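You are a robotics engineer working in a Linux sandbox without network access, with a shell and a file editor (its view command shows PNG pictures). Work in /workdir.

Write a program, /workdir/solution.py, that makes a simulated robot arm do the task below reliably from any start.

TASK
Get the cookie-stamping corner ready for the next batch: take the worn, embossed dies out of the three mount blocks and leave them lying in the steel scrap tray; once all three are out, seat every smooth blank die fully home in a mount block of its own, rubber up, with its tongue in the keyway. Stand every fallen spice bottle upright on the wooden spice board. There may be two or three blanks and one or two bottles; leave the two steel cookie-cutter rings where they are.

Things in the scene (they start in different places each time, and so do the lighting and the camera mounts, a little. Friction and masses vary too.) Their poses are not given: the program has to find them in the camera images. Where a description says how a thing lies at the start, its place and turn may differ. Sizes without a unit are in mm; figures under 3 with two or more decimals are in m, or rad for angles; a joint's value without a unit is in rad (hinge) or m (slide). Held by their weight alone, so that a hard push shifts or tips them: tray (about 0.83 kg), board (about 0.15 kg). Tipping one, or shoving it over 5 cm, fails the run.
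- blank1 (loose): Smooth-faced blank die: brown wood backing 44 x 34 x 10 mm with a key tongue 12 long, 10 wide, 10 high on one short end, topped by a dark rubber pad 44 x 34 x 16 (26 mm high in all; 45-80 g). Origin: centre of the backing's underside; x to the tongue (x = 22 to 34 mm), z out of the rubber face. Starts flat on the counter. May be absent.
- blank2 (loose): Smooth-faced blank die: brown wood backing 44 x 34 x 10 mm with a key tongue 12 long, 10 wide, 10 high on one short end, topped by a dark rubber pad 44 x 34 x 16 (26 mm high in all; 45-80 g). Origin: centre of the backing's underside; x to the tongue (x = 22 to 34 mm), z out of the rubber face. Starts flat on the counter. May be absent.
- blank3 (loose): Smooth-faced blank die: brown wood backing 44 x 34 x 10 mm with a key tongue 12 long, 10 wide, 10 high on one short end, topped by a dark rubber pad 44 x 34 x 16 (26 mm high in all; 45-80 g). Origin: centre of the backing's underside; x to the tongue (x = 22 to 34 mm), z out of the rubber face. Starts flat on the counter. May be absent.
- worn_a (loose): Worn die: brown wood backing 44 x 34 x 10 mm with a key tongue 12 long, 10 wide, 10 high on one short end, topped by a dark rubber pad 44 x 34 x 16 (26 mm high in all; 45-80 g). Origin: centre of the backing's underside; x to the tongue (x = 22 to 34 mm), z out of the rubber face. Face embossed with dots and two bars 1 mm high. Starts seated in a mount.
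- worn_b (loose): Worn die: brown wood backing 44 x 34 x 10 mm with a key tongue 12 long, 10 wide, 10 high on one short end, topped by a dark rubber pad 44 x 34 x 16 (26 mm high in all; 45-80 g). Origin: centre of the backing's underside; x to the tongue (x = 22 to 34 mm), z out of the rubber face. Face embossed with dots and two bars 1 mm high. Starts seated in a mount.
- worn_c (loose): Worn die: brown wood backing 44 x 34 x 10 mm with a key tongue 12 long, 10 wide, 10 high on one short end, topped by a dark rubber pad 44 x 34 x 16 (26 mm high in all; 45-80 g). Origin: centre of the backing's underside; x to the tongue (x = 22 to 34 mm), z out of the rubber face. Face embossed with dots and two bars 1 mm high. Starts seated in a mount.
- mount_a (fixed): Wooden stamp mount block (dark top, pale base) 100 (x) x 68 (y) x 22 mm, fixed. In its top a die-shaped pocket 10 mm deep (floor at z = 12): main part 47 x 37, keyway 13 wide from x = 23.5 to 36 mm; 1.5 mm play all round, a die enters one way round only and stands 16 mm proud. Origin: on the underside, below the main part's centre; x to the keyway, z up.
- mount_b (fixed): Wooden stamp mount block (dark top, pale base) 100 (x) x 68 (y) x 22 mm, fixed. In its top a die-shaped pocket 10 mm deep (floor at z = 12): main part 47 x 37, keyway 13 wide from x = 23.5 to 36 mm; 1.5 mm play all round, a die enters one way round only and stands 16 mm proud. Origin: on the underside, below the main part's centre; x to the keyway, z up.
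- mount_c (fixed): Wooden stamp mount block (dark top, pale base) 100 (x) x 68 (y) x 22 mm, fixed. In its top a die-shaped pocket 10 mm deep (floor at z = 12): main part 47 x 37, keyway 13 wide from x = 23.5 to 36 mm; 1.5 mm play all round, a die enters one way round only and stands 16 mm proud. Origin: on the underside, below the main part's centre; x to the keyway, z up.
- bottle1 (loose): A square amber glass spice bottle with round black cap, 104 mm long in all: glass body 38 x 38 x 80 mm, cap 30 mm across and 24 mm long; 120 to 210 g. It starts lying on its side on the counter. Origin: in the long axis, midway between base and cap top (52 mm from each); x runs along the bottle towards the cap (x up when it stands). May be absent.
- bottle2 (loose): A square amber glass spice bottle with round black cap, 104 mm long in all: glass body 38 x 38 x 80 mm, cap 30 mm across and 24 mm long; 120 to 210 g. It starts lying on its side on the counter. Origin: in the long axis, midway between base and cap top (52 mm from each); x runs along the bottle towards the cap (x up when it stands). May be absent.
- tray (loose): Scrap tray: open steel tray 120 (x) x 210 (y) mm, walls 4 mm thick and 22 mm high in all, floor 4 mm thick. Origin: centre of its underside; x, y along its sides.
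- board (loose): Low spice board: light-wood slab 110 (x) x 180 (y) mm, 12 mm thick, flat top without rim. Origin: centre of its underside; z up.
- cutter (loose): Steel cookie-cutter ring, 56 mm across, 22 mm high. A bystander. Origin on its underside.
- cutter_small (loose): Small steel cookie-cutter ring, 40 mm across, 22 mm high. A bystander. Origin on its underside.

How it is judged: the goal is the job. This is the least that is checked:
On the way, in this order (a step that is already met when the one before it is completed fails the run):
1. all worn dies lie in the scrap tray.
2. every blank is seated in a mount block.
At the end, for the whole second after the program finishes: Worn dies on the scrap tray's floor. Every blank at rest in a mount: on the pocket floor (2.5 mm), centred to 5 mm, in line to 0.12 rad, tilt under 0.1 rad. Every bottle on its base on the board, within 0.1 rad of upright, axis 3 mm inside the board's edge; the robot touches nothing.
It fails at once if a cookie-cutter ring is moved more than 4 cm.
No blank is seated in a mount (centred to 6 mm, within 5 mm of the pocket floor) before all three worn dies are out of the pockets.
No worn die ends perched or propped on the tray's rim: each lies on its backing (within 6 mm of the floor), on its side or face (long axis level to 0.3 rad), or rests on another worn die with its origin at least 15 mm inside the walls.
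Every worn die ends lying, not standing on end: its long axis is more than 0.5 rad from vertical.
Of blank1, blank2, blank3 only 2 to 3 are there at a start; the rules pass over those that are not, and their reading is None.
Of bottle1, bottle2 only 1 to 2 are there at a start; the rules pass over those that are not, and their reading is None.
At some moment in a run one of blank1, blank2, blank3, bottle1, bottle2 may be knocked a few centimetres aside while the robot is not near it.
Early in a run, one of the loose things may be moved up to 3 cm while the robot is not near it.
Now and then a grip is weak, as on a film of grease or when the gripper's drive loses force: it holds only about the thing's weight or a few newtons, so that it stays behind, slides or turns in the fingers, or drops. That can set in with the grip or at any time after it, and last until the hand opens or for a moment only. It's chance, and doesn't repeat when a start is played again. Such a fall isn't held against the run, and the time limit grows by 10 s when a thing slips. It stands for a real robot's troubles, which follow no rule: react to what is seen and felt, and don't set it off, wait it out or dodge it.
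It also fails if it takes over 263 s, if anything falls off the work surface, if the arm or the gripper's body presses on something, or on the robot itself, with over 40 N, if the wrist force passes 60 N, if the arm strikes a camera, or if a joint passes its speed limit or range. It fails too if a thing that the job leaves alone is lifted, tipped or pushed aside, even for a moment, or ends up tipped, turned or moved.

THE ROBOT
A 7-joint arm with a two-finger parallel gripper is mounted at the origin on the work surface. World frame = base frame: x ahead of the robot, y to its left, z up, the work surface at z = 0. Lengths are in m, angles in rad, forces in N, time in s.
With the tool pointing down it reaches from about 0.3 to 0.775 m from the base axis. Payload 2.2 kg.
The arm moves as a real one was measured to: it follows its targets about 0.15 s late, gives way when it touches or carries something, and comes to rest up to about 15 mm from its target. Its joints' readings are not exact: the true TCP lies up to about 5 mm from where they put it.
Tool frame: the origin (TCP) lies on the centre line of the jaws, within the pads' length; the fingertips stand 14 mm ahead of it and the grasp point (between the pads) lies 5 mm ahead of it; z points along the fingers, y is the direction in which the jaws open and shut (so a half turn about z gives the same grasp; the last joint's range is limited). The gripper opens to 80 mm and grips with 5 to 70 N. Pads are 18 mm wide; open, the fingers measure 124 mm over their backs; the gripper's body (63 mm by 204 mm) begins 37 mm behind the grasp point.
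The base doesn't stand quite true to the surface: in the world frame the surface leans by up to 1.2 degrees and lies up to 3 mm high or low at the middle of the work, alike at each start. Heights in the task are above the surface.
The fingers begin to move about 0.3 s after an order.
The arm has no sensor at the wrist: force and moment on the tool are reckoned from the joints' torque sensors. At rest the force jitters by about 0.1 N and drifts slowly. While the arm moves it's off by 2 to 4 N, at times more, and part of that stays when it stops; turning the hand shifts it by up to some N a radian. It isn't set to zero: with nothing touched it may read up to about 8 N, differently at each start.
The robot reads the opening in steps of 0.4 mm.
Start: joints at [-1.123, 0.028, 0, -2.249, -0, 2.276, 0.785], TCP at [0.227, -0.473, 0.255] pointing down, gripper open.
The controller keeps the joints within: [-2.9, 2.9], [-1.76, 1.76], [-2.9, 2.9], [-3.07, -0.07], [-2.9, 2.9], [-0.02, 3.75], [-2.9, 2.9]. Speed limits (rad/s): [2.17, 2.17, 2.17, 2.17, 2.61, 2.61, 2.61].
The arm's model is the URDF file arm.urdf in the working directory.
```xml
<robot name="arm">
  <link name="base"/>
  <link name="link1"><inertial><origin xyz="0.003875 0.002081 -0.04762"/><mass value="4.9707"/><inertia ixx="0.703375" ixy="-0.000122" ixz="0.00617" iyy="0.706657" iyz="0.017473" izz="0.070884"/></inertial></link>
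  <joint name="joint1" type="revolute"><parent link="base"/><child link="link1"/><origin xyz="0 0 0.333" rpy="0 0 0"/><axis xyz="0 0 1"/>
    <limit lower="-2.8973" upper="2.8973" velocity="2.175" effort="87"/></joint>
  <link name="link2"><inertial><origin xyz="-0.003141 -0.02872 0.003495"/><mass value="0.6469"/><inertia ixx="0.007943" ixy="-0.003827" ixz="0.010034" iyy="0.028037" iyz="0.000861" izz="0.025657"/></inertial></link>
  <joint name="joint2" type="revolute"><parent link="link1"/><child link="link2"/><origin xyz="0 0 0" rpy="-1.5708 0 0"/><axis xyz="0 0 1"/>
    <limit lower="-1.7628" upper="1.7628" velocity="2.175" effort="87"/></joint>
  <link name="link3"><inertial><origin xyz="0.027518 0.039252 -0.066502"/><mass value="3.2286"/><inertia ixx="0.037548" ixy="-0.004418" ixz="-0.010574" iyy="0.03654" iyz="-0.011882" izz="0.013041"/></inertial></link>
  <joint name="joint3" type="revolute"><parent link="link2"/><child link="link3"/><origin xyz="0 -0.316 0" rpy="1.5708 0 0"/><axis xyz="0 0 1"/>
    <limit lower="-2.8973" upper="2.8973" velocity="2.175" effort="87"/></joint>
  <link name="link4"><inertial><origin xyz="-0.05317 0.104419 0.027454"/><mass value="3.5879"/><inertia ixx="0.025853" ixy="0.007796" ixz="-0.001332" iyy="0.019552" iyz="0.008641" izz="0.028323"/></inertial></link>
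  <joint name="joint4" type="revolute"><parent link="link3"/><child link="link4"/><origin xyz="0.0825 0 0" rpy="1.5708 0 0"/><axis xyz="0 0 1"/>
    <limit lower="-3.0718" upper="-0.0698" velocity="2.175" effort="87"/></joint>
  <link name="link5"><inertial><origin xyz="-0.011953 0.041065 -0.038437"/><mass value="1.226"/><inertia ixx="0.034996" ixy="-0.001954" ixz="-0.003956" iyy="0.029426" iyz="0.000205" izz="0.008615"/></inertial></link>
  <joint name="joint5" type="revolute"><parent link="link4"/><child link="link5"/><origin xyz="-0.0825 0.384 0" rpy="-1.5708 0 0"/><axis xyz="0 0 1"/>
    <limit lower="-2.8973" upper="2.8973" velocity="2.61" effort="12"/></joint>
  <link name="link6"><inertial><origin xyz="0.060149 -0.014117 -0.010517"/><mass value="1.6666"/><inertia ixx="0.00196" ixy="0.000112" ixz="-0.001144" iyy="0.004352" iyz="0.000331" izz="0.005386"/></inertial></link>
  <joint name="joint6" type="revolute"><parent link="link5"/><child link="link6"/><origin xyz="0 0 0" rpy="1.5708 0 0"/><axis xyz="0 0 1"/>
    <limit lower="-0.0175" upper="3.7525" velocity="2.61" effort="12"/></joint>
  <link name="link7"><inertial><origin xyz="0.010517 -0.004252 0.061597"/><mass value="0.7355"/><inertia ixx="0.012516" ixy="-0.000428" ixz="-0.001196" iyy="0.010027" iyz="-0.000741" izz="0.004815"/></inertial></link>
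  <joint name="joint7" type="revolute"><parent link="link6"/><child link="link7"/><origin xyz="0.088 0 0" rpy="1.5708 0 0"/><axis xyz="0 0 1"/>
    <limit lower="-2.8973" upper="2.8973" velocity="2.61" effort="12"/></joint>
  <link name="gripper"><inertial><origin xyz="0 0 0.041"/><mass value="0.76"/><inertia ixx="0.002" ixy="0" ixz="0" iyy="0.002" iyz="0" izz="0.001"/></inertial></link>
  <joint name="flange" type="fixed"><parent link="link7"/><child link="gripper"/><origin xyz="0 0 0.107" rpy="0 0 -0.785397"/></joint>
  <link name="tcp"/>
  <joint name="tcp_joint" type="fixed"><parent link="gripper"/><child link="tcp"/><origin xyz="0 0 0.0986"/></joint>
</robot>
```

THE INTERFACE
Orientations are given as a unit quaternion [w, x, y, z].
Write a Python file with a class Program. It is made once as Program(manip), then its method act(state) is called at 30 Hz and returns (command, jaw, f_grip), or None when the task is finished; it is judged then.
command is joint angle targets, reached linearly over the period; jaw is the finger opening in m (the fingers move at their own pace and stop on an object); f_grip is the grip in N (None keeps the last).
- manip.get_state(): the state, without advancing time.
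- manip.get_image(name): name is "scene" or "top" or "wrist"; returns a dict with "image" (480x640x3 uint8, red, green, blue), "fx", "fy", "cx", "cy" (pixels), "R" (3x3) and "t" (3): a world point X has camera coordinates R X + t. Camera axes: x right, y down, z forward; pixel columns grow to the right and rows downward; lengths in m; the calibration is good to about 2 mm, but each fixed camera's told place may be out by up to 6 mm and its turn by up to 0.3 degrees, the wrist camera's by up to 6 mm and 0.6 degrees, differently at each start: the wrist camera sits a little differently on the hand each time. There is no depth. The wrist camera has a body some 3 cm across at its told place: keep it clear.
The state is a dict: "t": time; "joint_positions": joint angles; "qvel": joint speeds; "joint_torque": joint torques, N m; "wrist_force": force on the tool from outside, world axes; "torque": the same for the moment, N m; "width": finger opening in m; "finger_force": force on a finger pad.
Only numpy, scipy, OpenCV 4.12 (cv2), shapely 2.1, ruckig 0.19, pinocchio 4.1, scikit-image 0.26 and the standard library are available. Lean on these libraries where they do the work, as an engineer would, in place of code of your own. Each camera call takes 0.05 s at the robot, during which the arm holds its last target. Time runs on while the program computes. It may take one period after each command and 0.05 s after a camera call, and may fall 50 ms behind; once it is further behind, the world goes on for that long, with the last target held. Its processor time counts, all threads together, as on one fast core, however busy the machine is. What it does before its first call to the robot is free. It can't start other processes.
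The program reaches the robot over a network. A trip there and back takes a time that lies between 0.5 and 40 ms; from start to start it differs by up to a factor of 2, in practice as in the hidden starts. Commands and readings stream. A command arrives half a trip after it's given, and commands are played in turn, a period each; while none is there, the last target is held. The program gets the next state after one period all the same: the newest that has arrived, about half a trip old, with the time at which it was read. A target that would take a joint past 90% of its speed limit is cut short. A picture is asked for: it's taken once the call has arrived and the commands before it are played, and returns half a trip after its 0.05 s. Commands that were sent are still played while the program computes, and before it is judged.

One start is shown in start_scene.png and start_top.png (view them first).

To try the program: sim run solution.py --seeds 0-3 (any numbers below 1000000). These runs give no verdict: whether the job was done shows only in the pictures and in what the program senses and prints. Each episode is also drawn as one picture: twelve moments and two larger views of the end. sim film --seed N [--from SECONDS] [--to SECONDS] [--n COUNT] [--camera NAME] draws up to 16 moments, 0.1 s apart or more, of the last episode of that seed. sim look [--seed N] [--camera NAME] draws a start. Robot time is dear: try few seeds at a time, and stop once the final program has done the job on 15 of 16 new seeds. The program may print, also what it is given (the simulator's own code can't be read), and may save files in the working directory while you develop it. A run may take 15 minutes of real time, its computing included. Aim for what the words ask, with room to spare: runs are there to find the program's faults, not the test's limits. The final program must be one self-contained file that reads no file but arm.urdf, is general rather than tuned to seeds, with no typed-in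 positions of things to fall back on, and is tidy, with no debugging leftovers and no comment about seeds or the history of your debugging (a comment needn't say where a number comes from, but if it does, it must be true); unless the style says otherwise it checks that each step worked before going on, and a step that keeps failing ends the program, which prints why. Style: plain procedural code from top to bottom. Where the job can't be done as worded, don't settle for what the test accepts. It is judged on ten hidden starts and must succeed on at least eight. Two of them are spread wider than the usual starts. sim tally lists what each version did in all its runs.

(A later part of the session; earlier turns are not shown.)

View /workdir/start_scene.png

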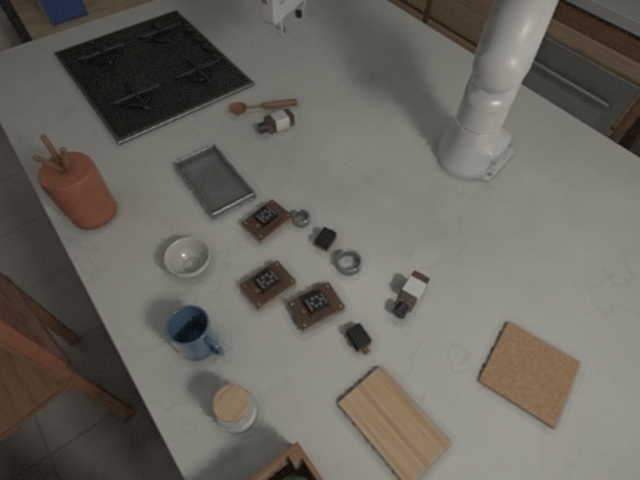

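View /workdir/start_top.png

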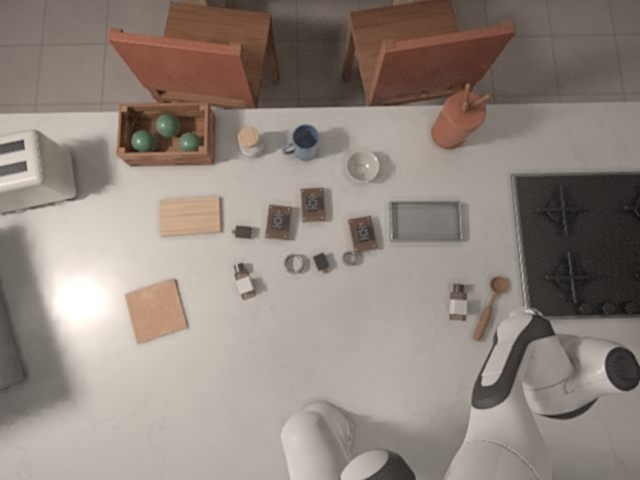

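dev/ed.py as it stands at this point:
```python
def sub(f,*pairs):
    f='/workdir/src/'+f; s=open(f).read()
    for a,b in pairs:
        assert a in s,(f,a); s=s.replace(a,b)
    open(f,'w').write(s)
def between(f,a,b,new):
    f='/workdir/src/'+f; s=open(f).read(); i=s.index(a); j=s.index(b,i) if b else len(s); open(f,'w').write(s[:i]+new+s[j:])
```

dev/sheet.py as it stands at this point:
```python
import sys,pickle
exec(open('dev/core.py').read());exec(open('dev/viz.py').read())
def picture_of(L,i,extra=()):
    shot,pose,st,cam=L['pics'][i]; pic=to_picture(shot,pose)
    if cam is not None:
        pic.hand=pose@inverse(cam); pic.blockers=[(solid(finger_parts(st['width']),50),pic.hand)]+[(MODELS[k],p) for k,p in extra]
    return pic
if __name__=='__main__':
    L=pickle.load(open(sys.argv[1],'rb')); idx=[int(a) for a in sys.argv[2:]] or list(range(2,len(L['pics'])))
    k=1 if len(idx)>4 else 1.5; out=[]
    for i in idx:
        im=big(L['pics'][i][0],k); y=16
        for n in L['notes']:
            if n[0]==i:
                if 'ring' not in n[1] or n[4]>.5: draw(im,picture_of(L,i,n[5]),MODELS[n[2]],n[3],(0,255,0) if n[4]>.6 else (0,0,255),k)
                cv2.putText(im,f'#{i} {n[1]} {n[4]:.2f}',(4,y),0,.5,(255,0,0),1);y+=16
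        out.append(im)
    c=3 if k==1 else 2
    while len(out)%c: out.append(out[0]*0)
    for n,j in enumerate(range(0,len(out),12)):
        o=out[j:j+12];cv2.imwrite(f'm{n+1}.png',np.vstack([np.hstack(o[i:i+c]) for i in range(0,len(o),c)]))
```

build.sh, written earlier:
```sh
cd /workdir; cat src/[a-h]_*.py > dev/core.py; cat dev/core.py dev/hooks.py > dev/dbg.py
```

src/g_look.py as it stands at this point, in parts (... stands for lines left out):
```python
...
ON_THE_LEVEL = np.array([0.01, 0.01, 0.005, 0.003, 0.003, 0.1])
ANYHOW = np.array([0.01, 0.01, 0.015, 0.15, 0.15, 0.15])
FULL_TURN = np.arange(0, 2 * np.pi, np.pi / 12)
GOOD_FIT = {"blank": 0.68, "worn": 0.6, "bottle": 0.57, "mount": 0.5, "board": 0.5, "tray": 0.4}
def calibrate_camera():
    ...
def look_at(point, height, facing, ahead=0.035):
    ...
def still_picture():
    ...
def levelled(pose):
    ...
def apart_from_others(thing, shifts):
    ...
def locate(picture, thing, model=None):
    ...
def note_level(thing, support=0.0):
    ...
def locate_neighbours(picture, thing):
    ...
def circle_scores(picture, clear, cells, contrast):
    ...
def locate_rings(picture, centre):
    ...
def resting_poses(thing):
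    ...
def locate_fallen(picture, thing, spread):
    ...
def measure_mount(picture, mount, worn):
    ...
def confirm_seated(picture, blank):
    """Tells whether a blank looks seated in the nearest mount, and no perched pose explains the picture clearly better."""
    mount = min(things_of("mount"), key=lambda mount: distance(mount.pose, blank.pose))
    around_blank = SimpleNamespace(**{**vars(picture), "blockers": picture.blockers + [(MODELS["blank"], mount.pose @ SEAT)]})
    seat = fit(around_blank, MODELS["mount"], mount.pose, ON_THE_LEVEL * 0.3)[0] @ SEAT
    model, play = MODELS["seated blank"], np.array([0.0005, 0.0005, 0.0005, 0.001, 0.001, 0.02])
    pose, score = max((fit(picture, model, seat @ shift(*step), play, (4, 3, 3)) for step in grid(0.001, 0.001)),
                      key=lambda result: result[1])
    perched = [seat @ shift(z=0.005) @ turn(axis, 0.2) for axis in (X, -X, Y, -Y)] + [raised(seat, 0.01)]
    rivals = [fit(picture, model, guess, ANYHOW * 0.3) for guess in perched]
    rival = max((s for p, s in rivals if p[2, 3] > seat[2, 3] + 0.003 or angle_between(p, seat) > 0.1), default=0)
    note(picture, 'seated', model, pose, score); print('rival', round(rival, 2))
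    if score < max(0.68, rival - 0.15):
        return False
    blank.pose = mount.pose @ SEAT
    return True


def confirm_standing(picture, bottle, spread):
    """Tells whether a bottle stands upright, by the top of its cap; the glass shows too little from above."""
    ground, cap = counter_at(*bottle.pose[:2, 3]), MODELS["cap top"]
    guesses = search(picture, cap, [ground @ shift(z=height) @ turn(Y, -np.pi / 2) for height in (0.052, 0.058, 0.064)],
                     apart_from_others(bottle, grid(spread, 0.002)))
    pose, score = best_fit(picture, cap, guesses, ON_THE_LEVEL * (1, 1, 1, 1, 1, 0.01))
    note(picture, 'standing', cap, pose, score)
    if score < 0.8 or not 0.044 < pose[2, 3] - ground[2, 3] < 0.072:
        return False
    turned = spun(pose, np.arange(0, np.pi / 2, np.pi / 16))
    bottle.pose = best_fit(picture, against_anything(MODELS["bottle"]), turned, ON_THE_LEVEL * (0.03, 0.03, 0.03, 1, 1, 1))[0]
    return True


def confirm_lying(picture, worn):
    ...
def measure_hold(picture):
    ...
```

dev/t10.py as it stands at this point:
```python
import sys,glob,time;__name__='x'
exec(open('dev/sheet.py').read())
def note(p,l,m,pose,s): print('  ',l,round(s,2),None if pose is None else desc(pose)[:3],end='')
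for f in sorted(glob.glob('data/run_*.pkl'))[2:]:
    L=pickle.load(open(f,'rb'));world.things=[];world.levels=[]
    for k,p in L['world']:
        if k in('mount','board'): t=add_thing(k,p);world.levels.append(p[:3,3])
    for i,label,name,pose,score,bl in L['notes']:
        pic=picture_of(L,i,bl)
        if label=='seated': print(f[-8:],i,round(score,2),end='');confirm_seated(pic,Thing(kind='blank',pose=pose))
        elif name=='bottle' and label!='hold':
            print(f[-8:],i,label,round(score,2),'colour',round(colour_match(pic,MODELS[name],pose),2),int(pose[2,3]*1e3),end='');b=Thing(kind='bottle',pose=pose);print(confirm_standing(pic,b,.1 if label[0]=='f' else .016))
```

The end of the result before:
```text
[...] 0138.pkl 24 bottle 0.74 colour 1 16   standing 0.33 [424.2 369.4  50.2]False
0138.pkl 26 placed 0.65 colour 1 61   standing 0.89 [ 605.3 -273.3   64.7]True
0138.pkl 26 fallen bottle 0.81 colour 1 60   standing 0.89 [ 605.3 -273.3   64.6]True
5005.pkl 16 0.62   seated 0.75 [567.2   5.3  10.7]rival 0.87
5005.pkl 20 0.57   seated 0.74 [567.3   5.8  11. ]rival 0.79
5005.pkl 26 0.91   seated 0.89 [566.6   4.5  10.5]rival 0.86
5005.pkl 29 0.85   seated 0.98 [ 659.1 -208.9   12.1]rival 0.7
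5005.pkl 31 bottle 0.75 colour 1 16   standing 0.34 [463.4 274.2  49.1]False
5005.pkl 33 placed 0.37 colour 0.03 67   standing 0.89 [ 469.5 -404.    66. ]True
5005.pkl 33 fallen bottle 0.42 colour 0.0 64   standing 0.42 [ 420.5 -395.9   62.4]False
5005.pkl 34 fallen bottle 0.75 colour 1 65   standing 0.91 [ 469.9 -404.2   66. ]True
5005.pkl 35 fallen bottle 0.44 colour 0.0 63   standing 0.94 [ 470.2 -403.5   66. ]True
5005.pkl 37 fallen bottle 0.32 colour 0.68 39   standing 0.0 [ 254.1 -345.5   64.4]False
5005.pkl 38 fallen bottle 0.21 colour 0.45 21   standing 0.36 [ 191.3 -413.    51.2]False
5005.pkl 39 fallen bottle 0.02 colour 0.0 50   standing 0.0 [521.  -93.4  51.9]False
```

```bash
cd /workdir/dev; python - <<'EOF'
from ed import *
sub('g_look.py',("score < 0.8 or not 0.044","score < 0.65 or not 0.044"),("max(0.68, rival - 0.15)","max(0.66, rival - 0.2)"))
EOF
cat > inject.py <<'EOF'

_I=dict(n={},held=None,at=None,rng=None)
def inject(state,r):
    if _I['rng'] is None:
        _I['rng']=np.random.default_rng(int(abs(state['wrist_force'][0])*1e6)); _I['which']=dict(worn=_I['rng'].integers(1,4),blank=_I['rng'].integers(1,3),bottle=1)
    h=robot.held
    if h is not None and h is not _I['held']:
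        k=h.thing.kind; _I['held']=h; _I['n'][k]=_I['n'].get(k,0)+1
        _I['at']=state['t']+_I['rng'].uniform(.4,3.2) if _I['n'][k]==_I['which'][k] else None
        if _I['at']: print('INJECT',k,round(_I['at'],1))
    if h is not None and _I['at'] and 0<state['t']-_I['at']<.25: return r[0],h.width+.003,r[2]
    return r
EOF
echo 'cat dev/dbg.py dev/inject.py > dev/drop.py' >> build.sh; cd ..; sh dev/build.sh
cat > dev/q.sh <<'EOF'
sim run "$@" | grep -v 'ring 0\.[567]' | grep -v -e aligned -e 'hold 0.[789]' -e ' seat 0.[6-9]' -e 'mount 0.[789]' -e 'tray 0.[5-9]' -e printed
EOF
sh dev/q.sh dev/drop.py --seeds 7-9
```

```text
seed 7: ran (187.74 s, 21.79 s of it while the program computed)
  peaks (forces smoothed over 0.04 s; joint_speed as a share of its limit): {'wrist_N': 6.62, 'joint_speed': 0.78}
        #2 bottle 0.75 [541.5 199.2  15.7]
    found ['mount', 'mount', 'mount', 'board', 'bottle', 'blank', 'blank', 'blank', 'tray', 'bottle']
    t 8.1 worn cost 1.1 open 0.048 tilt 0 tray
    INJECT worn 14.2
    16 s: trouble with a worn: it slipped out of the fingers
        #5 fallen worn 0.84 [610.3 355.   36.3]
        #5 bottle 0.97 [543.4 193.7  12.9]
        #6 fallen worn 0.78 [608.8 357.6  27.2]
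    t 24.2 worn cost 1.1 open 0.048 tilt 1 tray
    set 1.3 [-1.8 -3.1  5. ]
        #10 placed 0.90 [595.5 439.    0.6]
    t 38.0 worn cost 18.9 open 0.058 tilt 1 tray
    set 0.1 [-3.8 -4.3  5.4]
        #14 placed 0.93 [596.  318.    1.3]
        #15 blank 0.73 [ 4.336e+02 -4.060e+01  4.000e-01]
        #15 small ring 0.99 [ 5.196e+02 -9.760e+01  1.000e-01]
    t 53.1 blank cost 0.9 open 0.048 tilt 0 mount
    INJECT blank 58.5
    59 s: trouble with a blank: it slipped out of the fingers
        #16 fallen blank 0.90 [ 605.9 -187.4   20.3]
        #16 bottle 0.89 [ 439.5 -221.7   18. ]
        #16 blank 0.93 [423.    9.8  -2.8]
        #16 small ring 0.96 [ 5.143e+02 -1.041e+02  2.000e-01]
        #17 seated 0.66 [ 604.9 -186.2   13.2]
    rival 0.98
        #17 fallen blank 0.96 [ 608.1 -186.7   15.3]
    t 65.9 blank cost 11.9 open 0.048 tilt 13 None
    set -0.4 [-1.5 -3.5  5.1]
        #19 blank 0.98 [ 279.5 -289.9    2.5]
    t 76.5 blank cost 0.5 open 0.048 tilt 0 mount
    pressed -3.3 [-1.  -2.7  1.6]
        #21 seated 0.85 [ 606.  -187.1   12.6]
    rival 0.7
        #22 blank 0.95 [429.1  16.9  -1.3]
    t 90.5 blank cost 0.3 open 0.048 tilt 0 mount
    pressed -0.6 [ 0.  -3.2  2.3]
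        #24 seated 0.79 [617.2   8.7  11.1]
    rival 0.79
        #25 blank 0.94 [ 3.66e+02  2.43e+02 -2.00e-01]
    t 104.5 blank cost 0.4 open 0.048 tilt 0 mount
    pressed -0.1 [-1.3 -6.7  2.6]
        #27 seated 0.97 [639.9 117.5  10.9]
    rival 0.75
        #28 board 0.96 [ 473.1 -369.9    3.9]
        #29 bottle 0.76 [ 441.3 -216.7   18.3]
    t 124.1 bottle cost 1.8 open 0.052 tilt 30 board
    INJECT bottle 131.4
        #30 hold 0.29 [-3.  -0.3 -4.   0.   0.  -0.5]
        #30 hold 0.33 [  2.6   0.3  -6.1  -0.  189.6  -0.2]
        #30 hold 0.47 [  2.2   0.5  -4.2   0.  226.8   0.8]
    the bottle doesn't sit well in the hand, putting it aside
        #31 bottle 0.27 [ 353.3 -190.1   39.2]
        #32 standing 0.37 [ 370.8 -189.4   64.1]
        #32 fallen bottle 0.83 [ 348.9 -194.5   13.7]
        #33 standing 0.09 [ 346.2 -213.9   59. ]
        #33 fallen bottle 0.79 [ 349.9 -191.    16.1]
    t 147.0 bottle cost 2.0 open 0.052 tilt 30 board
        #34 hold 0.61 [-2.9 -0.9 -1.3 -0.1  0.2 -2.2]
    set -4.0 [-2.  -8.5 -0.8]
    set -4.3 [-2.7 -5.9  3.5]
        #35 standing 0.90 [ 499.3 -319.5   64.7]
        #36 bottle 0.79 [541.7 199.4  15.9]
        #36 ring 0.96 [524.7  96.4  -1.3]
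    t 167.4 bottle cost 3.8 open 0.052 tilt 30 board
        #37 hold 0.41 [-4.8 -0.4 -1.6 -0.  -0.  -0.9]
        #37 hold 0.65 [-2.200e+00 -6.000e-01  3.700e+00 -1.000e-01  1.243e+02 -1.400e+00]
        #37 hold 0.62 [ -2.3  -0.7   3.6  -0.  122.8  -1.1]
        #38 hold 0.69 [-0.1 -0.   0.2 -0.1 -0.1 -1. ]
    set -3.7 [-3.7 -5.4 -2.7]
    set -4.1 [-4.1 -6.1  1.4]
        #39 standing 0.84 [ 473.6 -418.3   66.7]
    done after 186 s
    saved data/run_226831400.pkl cam [0.0009 0.0019 0.0018]
seed 8: ran (122.98 s, 17.27 s of it while the program computed)
  peaks (forces smoothed over 0.04 s; joint_speed as a share of its limit): {'wrist_N': 7.42, 'joint_speed': 0.73}
    found ['mount', 'mount', 'mount', 'board', 'bottle', 'blank', 'blank', 'tray']
    t 6.0 worn cost 1.1 open 0.048 tilt 0 tray
    INJECT worn 11.7
    13 s: trouble with a worn: it slipped out of the fingers
        #4 fallen worn 0.58 [672.  277.2  24.1]
        #5 fallen worn 0.82 [669.5 282.6  25. ]
    t 22.5 worn cost 1.4 open 0.048 tilt 1 tray
    set 3.2 [ 4.  -0.9  9.3]
        #9 placed 0.90 [638.  349.6   0.8]
    t 35.1 worn cost 7.5 open 0.058 tilt 1 tray
    set 1.0 [3.  5.8 8. ]
        #13 placed 0.93 [653.1 234.8   1.6]
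        #14 blank 1.00 [ 554.7 -101.5    0.8]
        #14 blank 0.99 [462.3 -22.9  -2. ]
    t 49.7 blank cost 0.3 open 0.048 tilt 1 mount
    INJECT blank 55.5
    56 s: trouble with a blank: it slipped out of the fingers
        #15 fallen blank 0.94 [647.1  31.7  20.5]
        #15 ring 0.97 [553.1  23.7  -1. ]
        #16 fallen blank 0.93 [647.2  35.5  20.4]
    t 65.1 blank cost 11.9 open 0.048 tilt 1 None
    set 0.4 [-1.7 -1.4  8.8]
        #18 blank 0.94 [431.  292.5  -1.2]
    t 76.3 blank cost 0.3 open 0.048 tilt 1 mount
    pressed -0.4 [4.1 0.7 5.2]
        #20 seated 0.78 [497.2 124.1  10.3]
    rival 0.82
        #21 blank 0.97 [ 4.632e+02 -2.100e+01 -1.000e-01]
        #21 ring 0.82 [553.2  29.   -0.9]
        #21 small ring 0.99 [439.2 -79.    0.7]
    t 89.9 blank cost 2.8 open 0.041 tilt 1 mount
    pressed 0.5 [ 4.2 -0.3  7.4]
        #23 seated 0.88 [ 575.6 -206.1   12. ]
    rival 0.79
        #24 board 0.81 [ 5.606e+02 -3.948e+02  1.000e-01]
        #25 bottle 0.88 [ 428.4 -118.    16. ]
        #26 bottle 0.72 [ 429.1 -118.9   18.1]
        #26 small ring 0.88 [ 4.381e+02 -7.690e+01 -4.000e-01]
    107 s: trouble with a bottle: there is no safe way to grasp it
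        #27 bottle 0.73 [ 429.1 -118.7   18.1]
        #27 small ring 0.87 [438.1 -76.7  -0.6]
    109 s: trouble with a bottle: there is no safe way to grasp it
        #28 bottle 0.74 [ 429.2 -118.8   18.1]
        #28 small ring 0.88 [437.2 -76.8  -0.7]
    111 s: trouble with a bottle: there is no safe way to grasp it
        #29 bottle 0.75 [ 429.2 -118.8   18.1]
        #29 small ring 0.88 [437.2 -76.8  -0.8]
    113 s: trouble with a bottle: there is no safe way to grasp it
        #30 bottle 0.75 [ 429.2 -118.8   18.1]
        #30 small ring 0.88 [438.2 -75.8  -0.9]
    114 s: trouble with a bottle: there is no safe way to grasp it
        #31 bottle 0.72 [ 429.2 -118.8   18.1]
        #31 small ring 0.89 [438.2 -75.8  -0.9]
    116 s: trouble with a bottle: there is no safe way to grasp it
        #32 bottle 0.72 [ 429.2 -118.9   18.1]
        #32 small ring 0.88 [438.2 -75.9  -1. ]
    118 s: trouble with a bottle: there is no safe way to grasp it
        #33 bottle 0.72 [ 429.2 -118.8   18.2]
        #33 small ring 0.88 [438.2 -76.8  -1. ]
    120 s: trouble with a bottle: there is no safe way to grasp it
    giving up after 122 s: the bottle won't go into its place
    saved data/run_226768961.pkl cam [0.0021 0.0024 0.0016]
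seed 9: ran (51.06 s, 18.67 s of it while the program computed)
  peaks (forces smoothed over 0.04 s; joint_speed as a share of its limit): {'wrist_N': 6.54, 'joint_speed': 0.63}
        #2 blank 0.24 [ 423.  -156.1   -2.2]
    found ['mount', 'mount', 'mount', 'board', 'bottle', 'bottle', 'blank', 'blank', 'tray']
    t 7.9 worn cost 1.1 open 0.048 tilt 0 tray
    set 1.3 [-5.   0.7  3.1]
        #6 placed 0.92 [ 552.6 -293.9    4.2]
    t 20.5 worn cost 2.6 open 0.048 tilt 0 tray
    INJECT worn 24.2
    25 s: trouble with a worn: it slipped out of the fingers
        #8 fallen worn 0.53 [ 683.9 -115.5   39.7]
        #10 fallen worn 0.48 [522.8 -44.9  50.5]
        #11 fallen worn 0.57 [581.6 154.3  43.1]
        #11 bottle 0.91 [379.8 291.6  17.7]
        #11 blank 0.99 [456.   95.3  -1.8]
        #11 ring 0.91 [5.486e+02 1.263e+02 1.000e-01]
        #12 fallen worn 0.24 [571.3 133.9  31.7]
        #13 fallen worn 0.35 [ 236.4 -487.4   17. ]
    giving up after 47 s: the worn can't be found
    saved data/run_226722891.pkl cam [ 0.0012 -0.0022  0.0021]
seed 7 drawn, picture: /workdir/pics/film_11_7.png
seed 8 drawn, picture: /workdir/pics/film_11_8.png
seed 9 drawn, picture: /workdir/pics/film_11_9.png
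3 run
```

```bash
cd /workdir; python dev/sheet.py data/run_226722891.pkl 8 11; mv m1.png a.png;python dev/sheet.py data/run_226768961.pkl 4 5 21 26; mv m1.png b.png;  python -c "
import cv2,numpy as np;cv2.imwrite('m3.png',np.vstack([cv2.imread('a.png'),cv2.imread('b.png')]))"; python dev/sheet.py data/run_226831400.pkl 5 6 16 17 30 34 37 38 39
```

View /workdir/m3.png

View /workdir/m1.png

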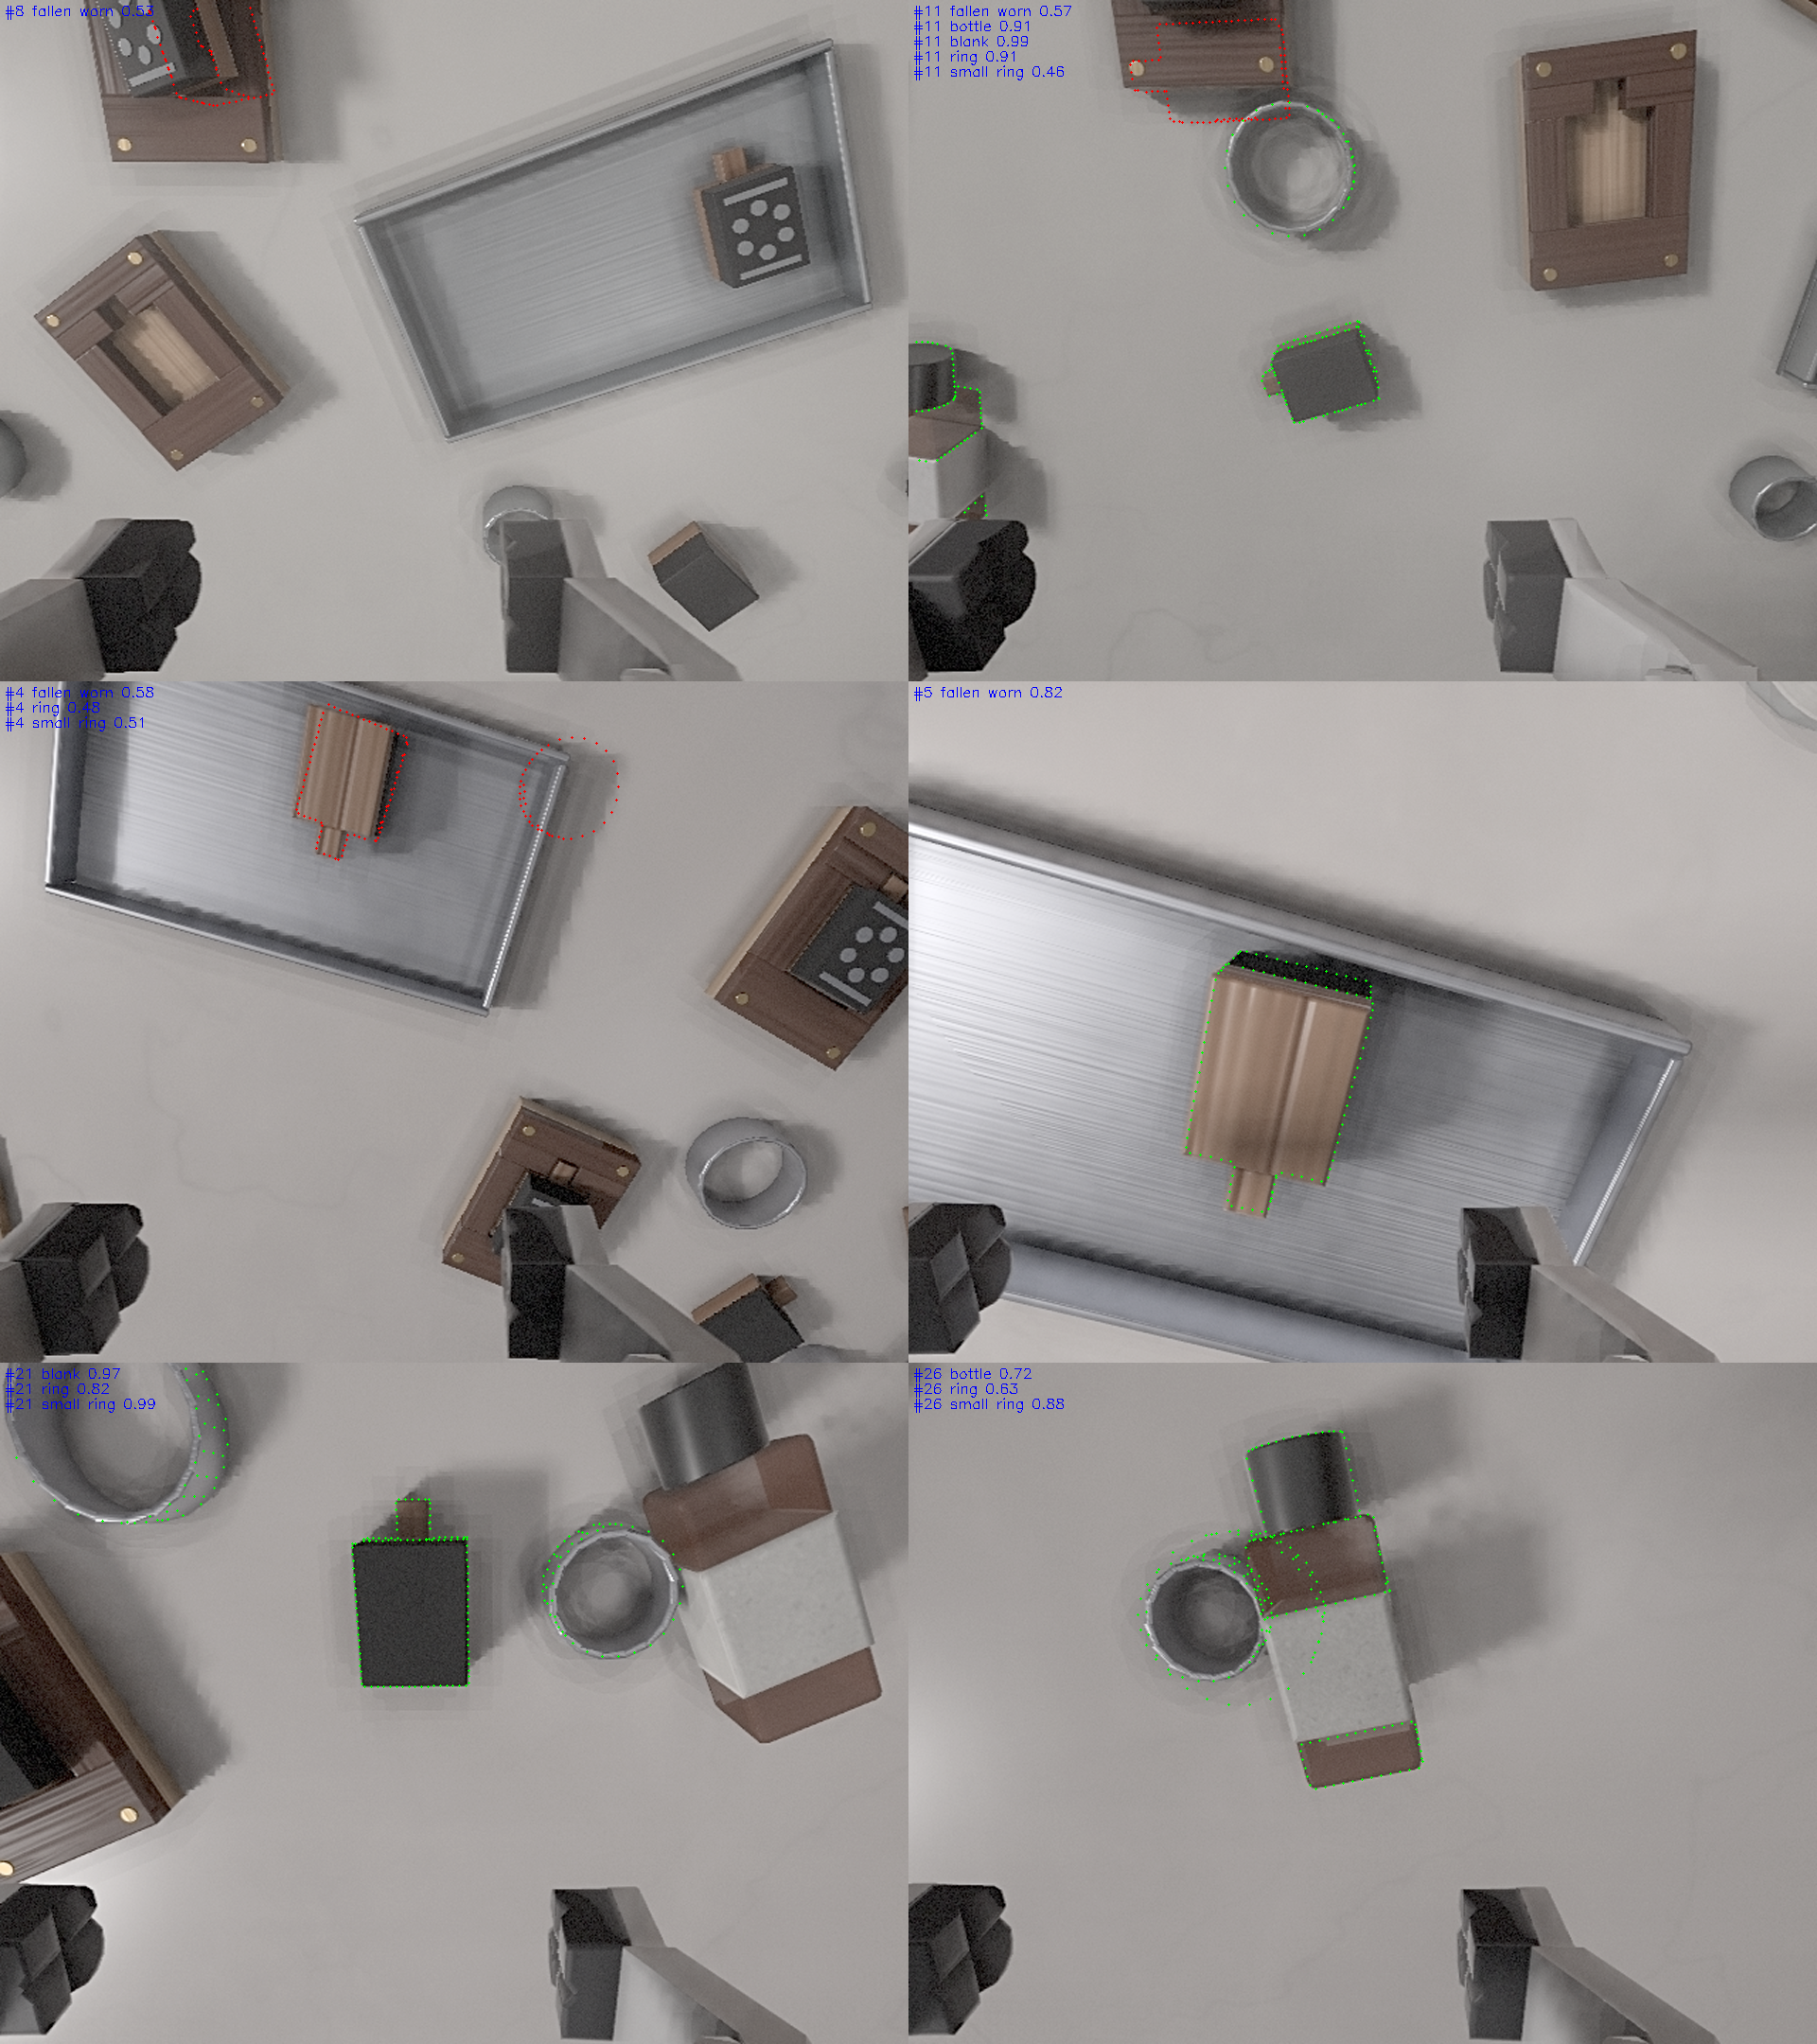

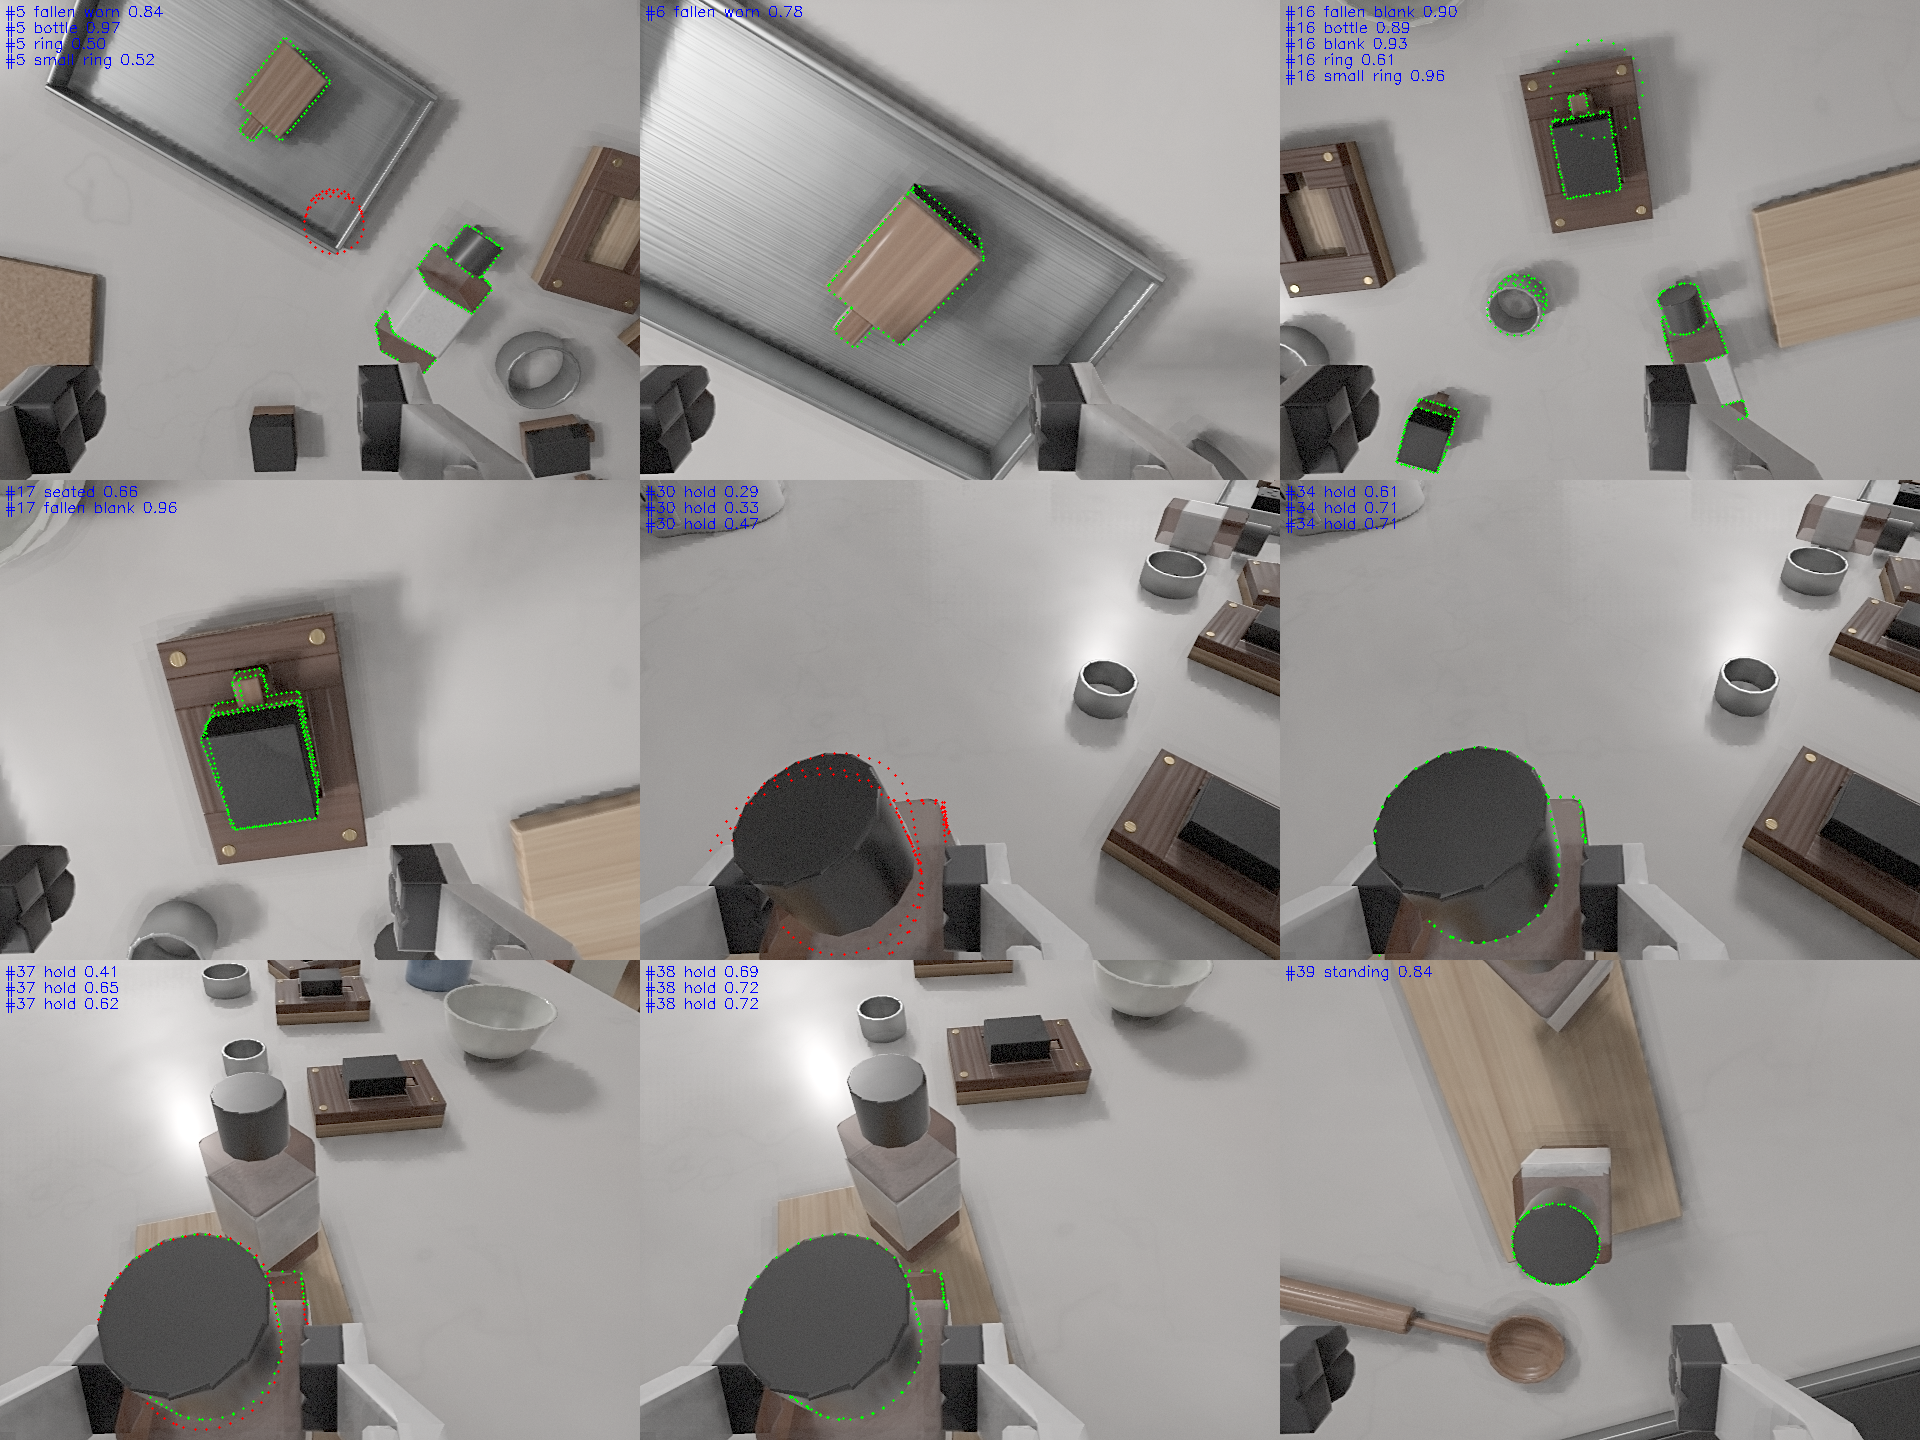

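```bash
cd /workdir; cat > dev/t11.py <<'EOF'
import sys,glob,time;__name__='x'
exec(open('dev/sheet.py').read())
parts=lambda r,n:[block("amber", (-51.7, 27.7), (-18.6, 18.6), (-18.6, 18.6)),block("label", (-35.5, 5.5), (-19.2, 19.2), (-19.2, 19.2)),("cap",disc("cap", r, (27.7, 52), sides=n)[1][:, ::-1])]
nobase=lambda p,t:~((np.abs(p[:,0]-.0277)<1e-4)&(np.hypot(p[:,1],p[:,2])<.016))
A=MODELS['bottle'];B=with_edges(solid(parts(14.8,20),3),nobase);C=with_edges(solid(parts(14.8,32)+[("steel",disc("cap", 14.8, (52, 52.05), sides=32)[1][:, ::-1])],3),lambda p,t:nobase(p,t)&(p[:,0]<.05201))
E=solid(parts(14.8,32),3)
for f in sorted(glob.glob('data/run_*.pkl'))[2:]:
    L=pickle.load(open(f,'rb'));seen=set()
    for i,label,name,pose,score,bl in L['notes'][::-1]:
        if name=='bottle' and label in('hold','bottle') and i not in seen and score>.4:
            seen.add(i);pic=picture_of(L,i,bl);H=pic.hand;o=f'{f[-8:]} {i} {label} {score:.2f} col {colour_match(pic,A,pose):.2f}: '
            for m in(A,E,B,C):
                if label=='hold':
                    p,s=fit(pic,against_anything(m),pose,np.array([0.003, 0.0015, 0.003, 0.002, .08, 0.01]),frame=H);r=inverse(H)@p;o+=f'{s:.2f} {np.arctan2(r[2,0],r[0,0]):.3f} | '
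                else: p,s=fit(pic,m,pose,ON_THE_LEVEL);o+=f'{s:.2f} {p[2,3]*1e3:.1f} | '
            print(o)
EOF
python dev/t11.py | sort -k3,3
```

```text
0138.pkl 21 bottle 0.75 col 1.00: 0.71 17.2 | 0.77 17.2 | 0.75 17.3 | 0.77 17.2 | 
0138.pkl 24 bottle 0.74 col 1.00: 0.74 16.4 | 0.78 16.5 | 0.76 16.6 | 0.78 16.5 | 
1400.pkl 16 bottle 0.89 col 1.00: 0.86 17.8 | 0.89 17.7 | 0.93 18.0 | 0.89 18.0 | 
1400.pkl 2 bottle 0.75 col 1.00: 0.77 15.6 | 0.82 15.6 | 0.82 15.7 | 0.84 15.6 | 
1400.pkl 29 bottle 0.76 col 1.00: 0.76 18.3 | 0.70 18.3 | 0.75 18.3 | 0.70 18.3 | 
1400.pkl 36 bottle 0.79 col 1.00: 0.79 15.9 | 0.78 15.9 | 0.76 15.9 | 0.76 15.9 | 
1400.pkl 5 bottle 0.97 col 1.00: 0.97 12.5 | 0.98 12.9 | 0.98 12.8 | 0.98 13.2 | 
2891.pkl 11 bottle 0.91 col 1.00: 0.98 15.8 | 0.98 15.8 | 0.96 15.7 | 0.98 15.3 | 
4103.pkl 2 bottle 0.86 col 1.00: 0.85 15.1 | 0.91 15.5 | 0.91 15.3 | 0.91 15.5 | 
4103.pkl 23 bottle 0.80 col 1.00: 0.70 17.9 | 0.75 20.2 | 0.83 19.4 | 0.75 20.2 | 
4103.pkl 25 bottle 0.48 col 1.00: 0.43 65.9 | 0.41 66.4 | 0.51 63.9 | 0.60 63.8 | 
4103.pkl 32 bottle 0.63 col 0.93: 0.61 62.5 | 0.63 63.8 | 0.72 64.4 | 0.71 64.1 | 
5005.pkl 31 bottle 0.75 col 1.00: 0.74 16.4 | 0.73 16.5 | 0.73 16.6 | 0.73 16.5 | 
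6910.pkl 2 bottle 0.72 col 1.00: 0.74 15.3 | 0.74 15.5 | 0.74 15.4 | 0.74 15.5 | 
6910.pkl 23 bottle 0.66 col 1.00: 0.69 17.2 | 0.71 17.2 | 0.68 17.1 | 0.71 17.2 | 
6910.pkl 24 bottle 0.78 col 1.00: 0.78 15.7 | 0.77 15.7 | 0.78 15.7 | 0.77 15.7 | 
8961.pkl 25 bottle 0.88 col 1.00: 0.85 15.8 | 0.90 15.9 | 0.90 16.0 | 0.90 15.9 | 
8961.pkl 26 bottle 0.72 col 1.00: 0.73 18.1 | 0.77 18.0 | 0.76 18.0 | 0.77 18.0 | 
8961.pkl 27 bottle 0.73 col 1.00: 0.73 18.1 | 0.78 18.0 | 0.74 18.1 | 0.78 18.0 | 
8961.pkl 28 bottle 0.74 col 1.00: 0.74 18.1 | 0.76 18.1 | 0.74 18.1 | 0.76 18.1 | 
8961.pkl 29 bottle 0.75 col 1.00: 0.75 18.1 | 0.75 18.0 | 0.73 18.2 | 0.75 18.0 | 
8961.pkl 30 bottle 0.75 col 1.00: 0.75 18.1 | 0.78 18.0 | 0.76 18.1 | 0.77 18.0 | 
8961.pkl 31 bottle 0.72 col 1.00: 0.72 18.1 | 0.76 18.0 | 0.75 18.1 | 0.76 18.0 | 
8961.pkl 32 bottle 0.72 col 1.00: 0.73 18.1 | 0.77 18.0 | 0.74 18.1 | 0.78 18.1 | 
8961.pkl 33 bottle 0.72 col 1.00: 0.72 18.2 | 0.77 18.0 | 0.74 18.1 | 0.75 18.0 | 
0138.pkl 22 hold 0.78 col 0.96: 0.79 -0.505 | 0.73 -0.535 | 0.63 -0.485 | 0.67 -0.499 | 
0138.pkl 25 hold 0.64 col 1.00: 0.64 -2.475 | 0.64 -2.473 | 0.64 -2.473 | 0.64 -2.473 | 
1400.pkl 30 hold 0.47 col 1.00: 0.48 -0.742 | 0.40 -0.737 | 0.48 -0.720 | 0.32 -0.730 | 
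1400.pkl 34 hold 0.71 col 1.00: 0.71 -0.504 | 0.68 -0.498 | 0.63 -0.497 | 0.63 -0.500 | 
1400.pkl 37 hold 0.62 col 1.00: 0.63 -0.643 | 0.64 -0.640 | 0.68 -0.632 | 0.62 -0.644 | 
1400.pkl 38 hold 0.72 col 1.00: 0.67 -0.636 | 0.73 -0.624 | 0.67 -0.623 | 0.67 -0.641 | 
4103.pkl 24 hold 0.69 col 1.00: 0.70 -0.491 | 0.66 -0.485 | 0.72 -0.490 | 0.53 -0.483 | 
4103.pkl 31 hold 0.75 col 1.00: 0.78 -0.501 | 0.69 -0.499 | 0.71 -0.497 | 0.65 -0.495 | 
5005.pkl 32 hold 0.77 col 1.00: 0.77 -2.607 | 0.77 -2.607 | 0.77 -2.607 | 0.77 -2.607 | 
6910.pkl 25 hold 0.68 col 1.00: 0.69 -0.534 | 0.69 -0.541 | 0.67 -0.546 | 0.65 -0.531 |
```

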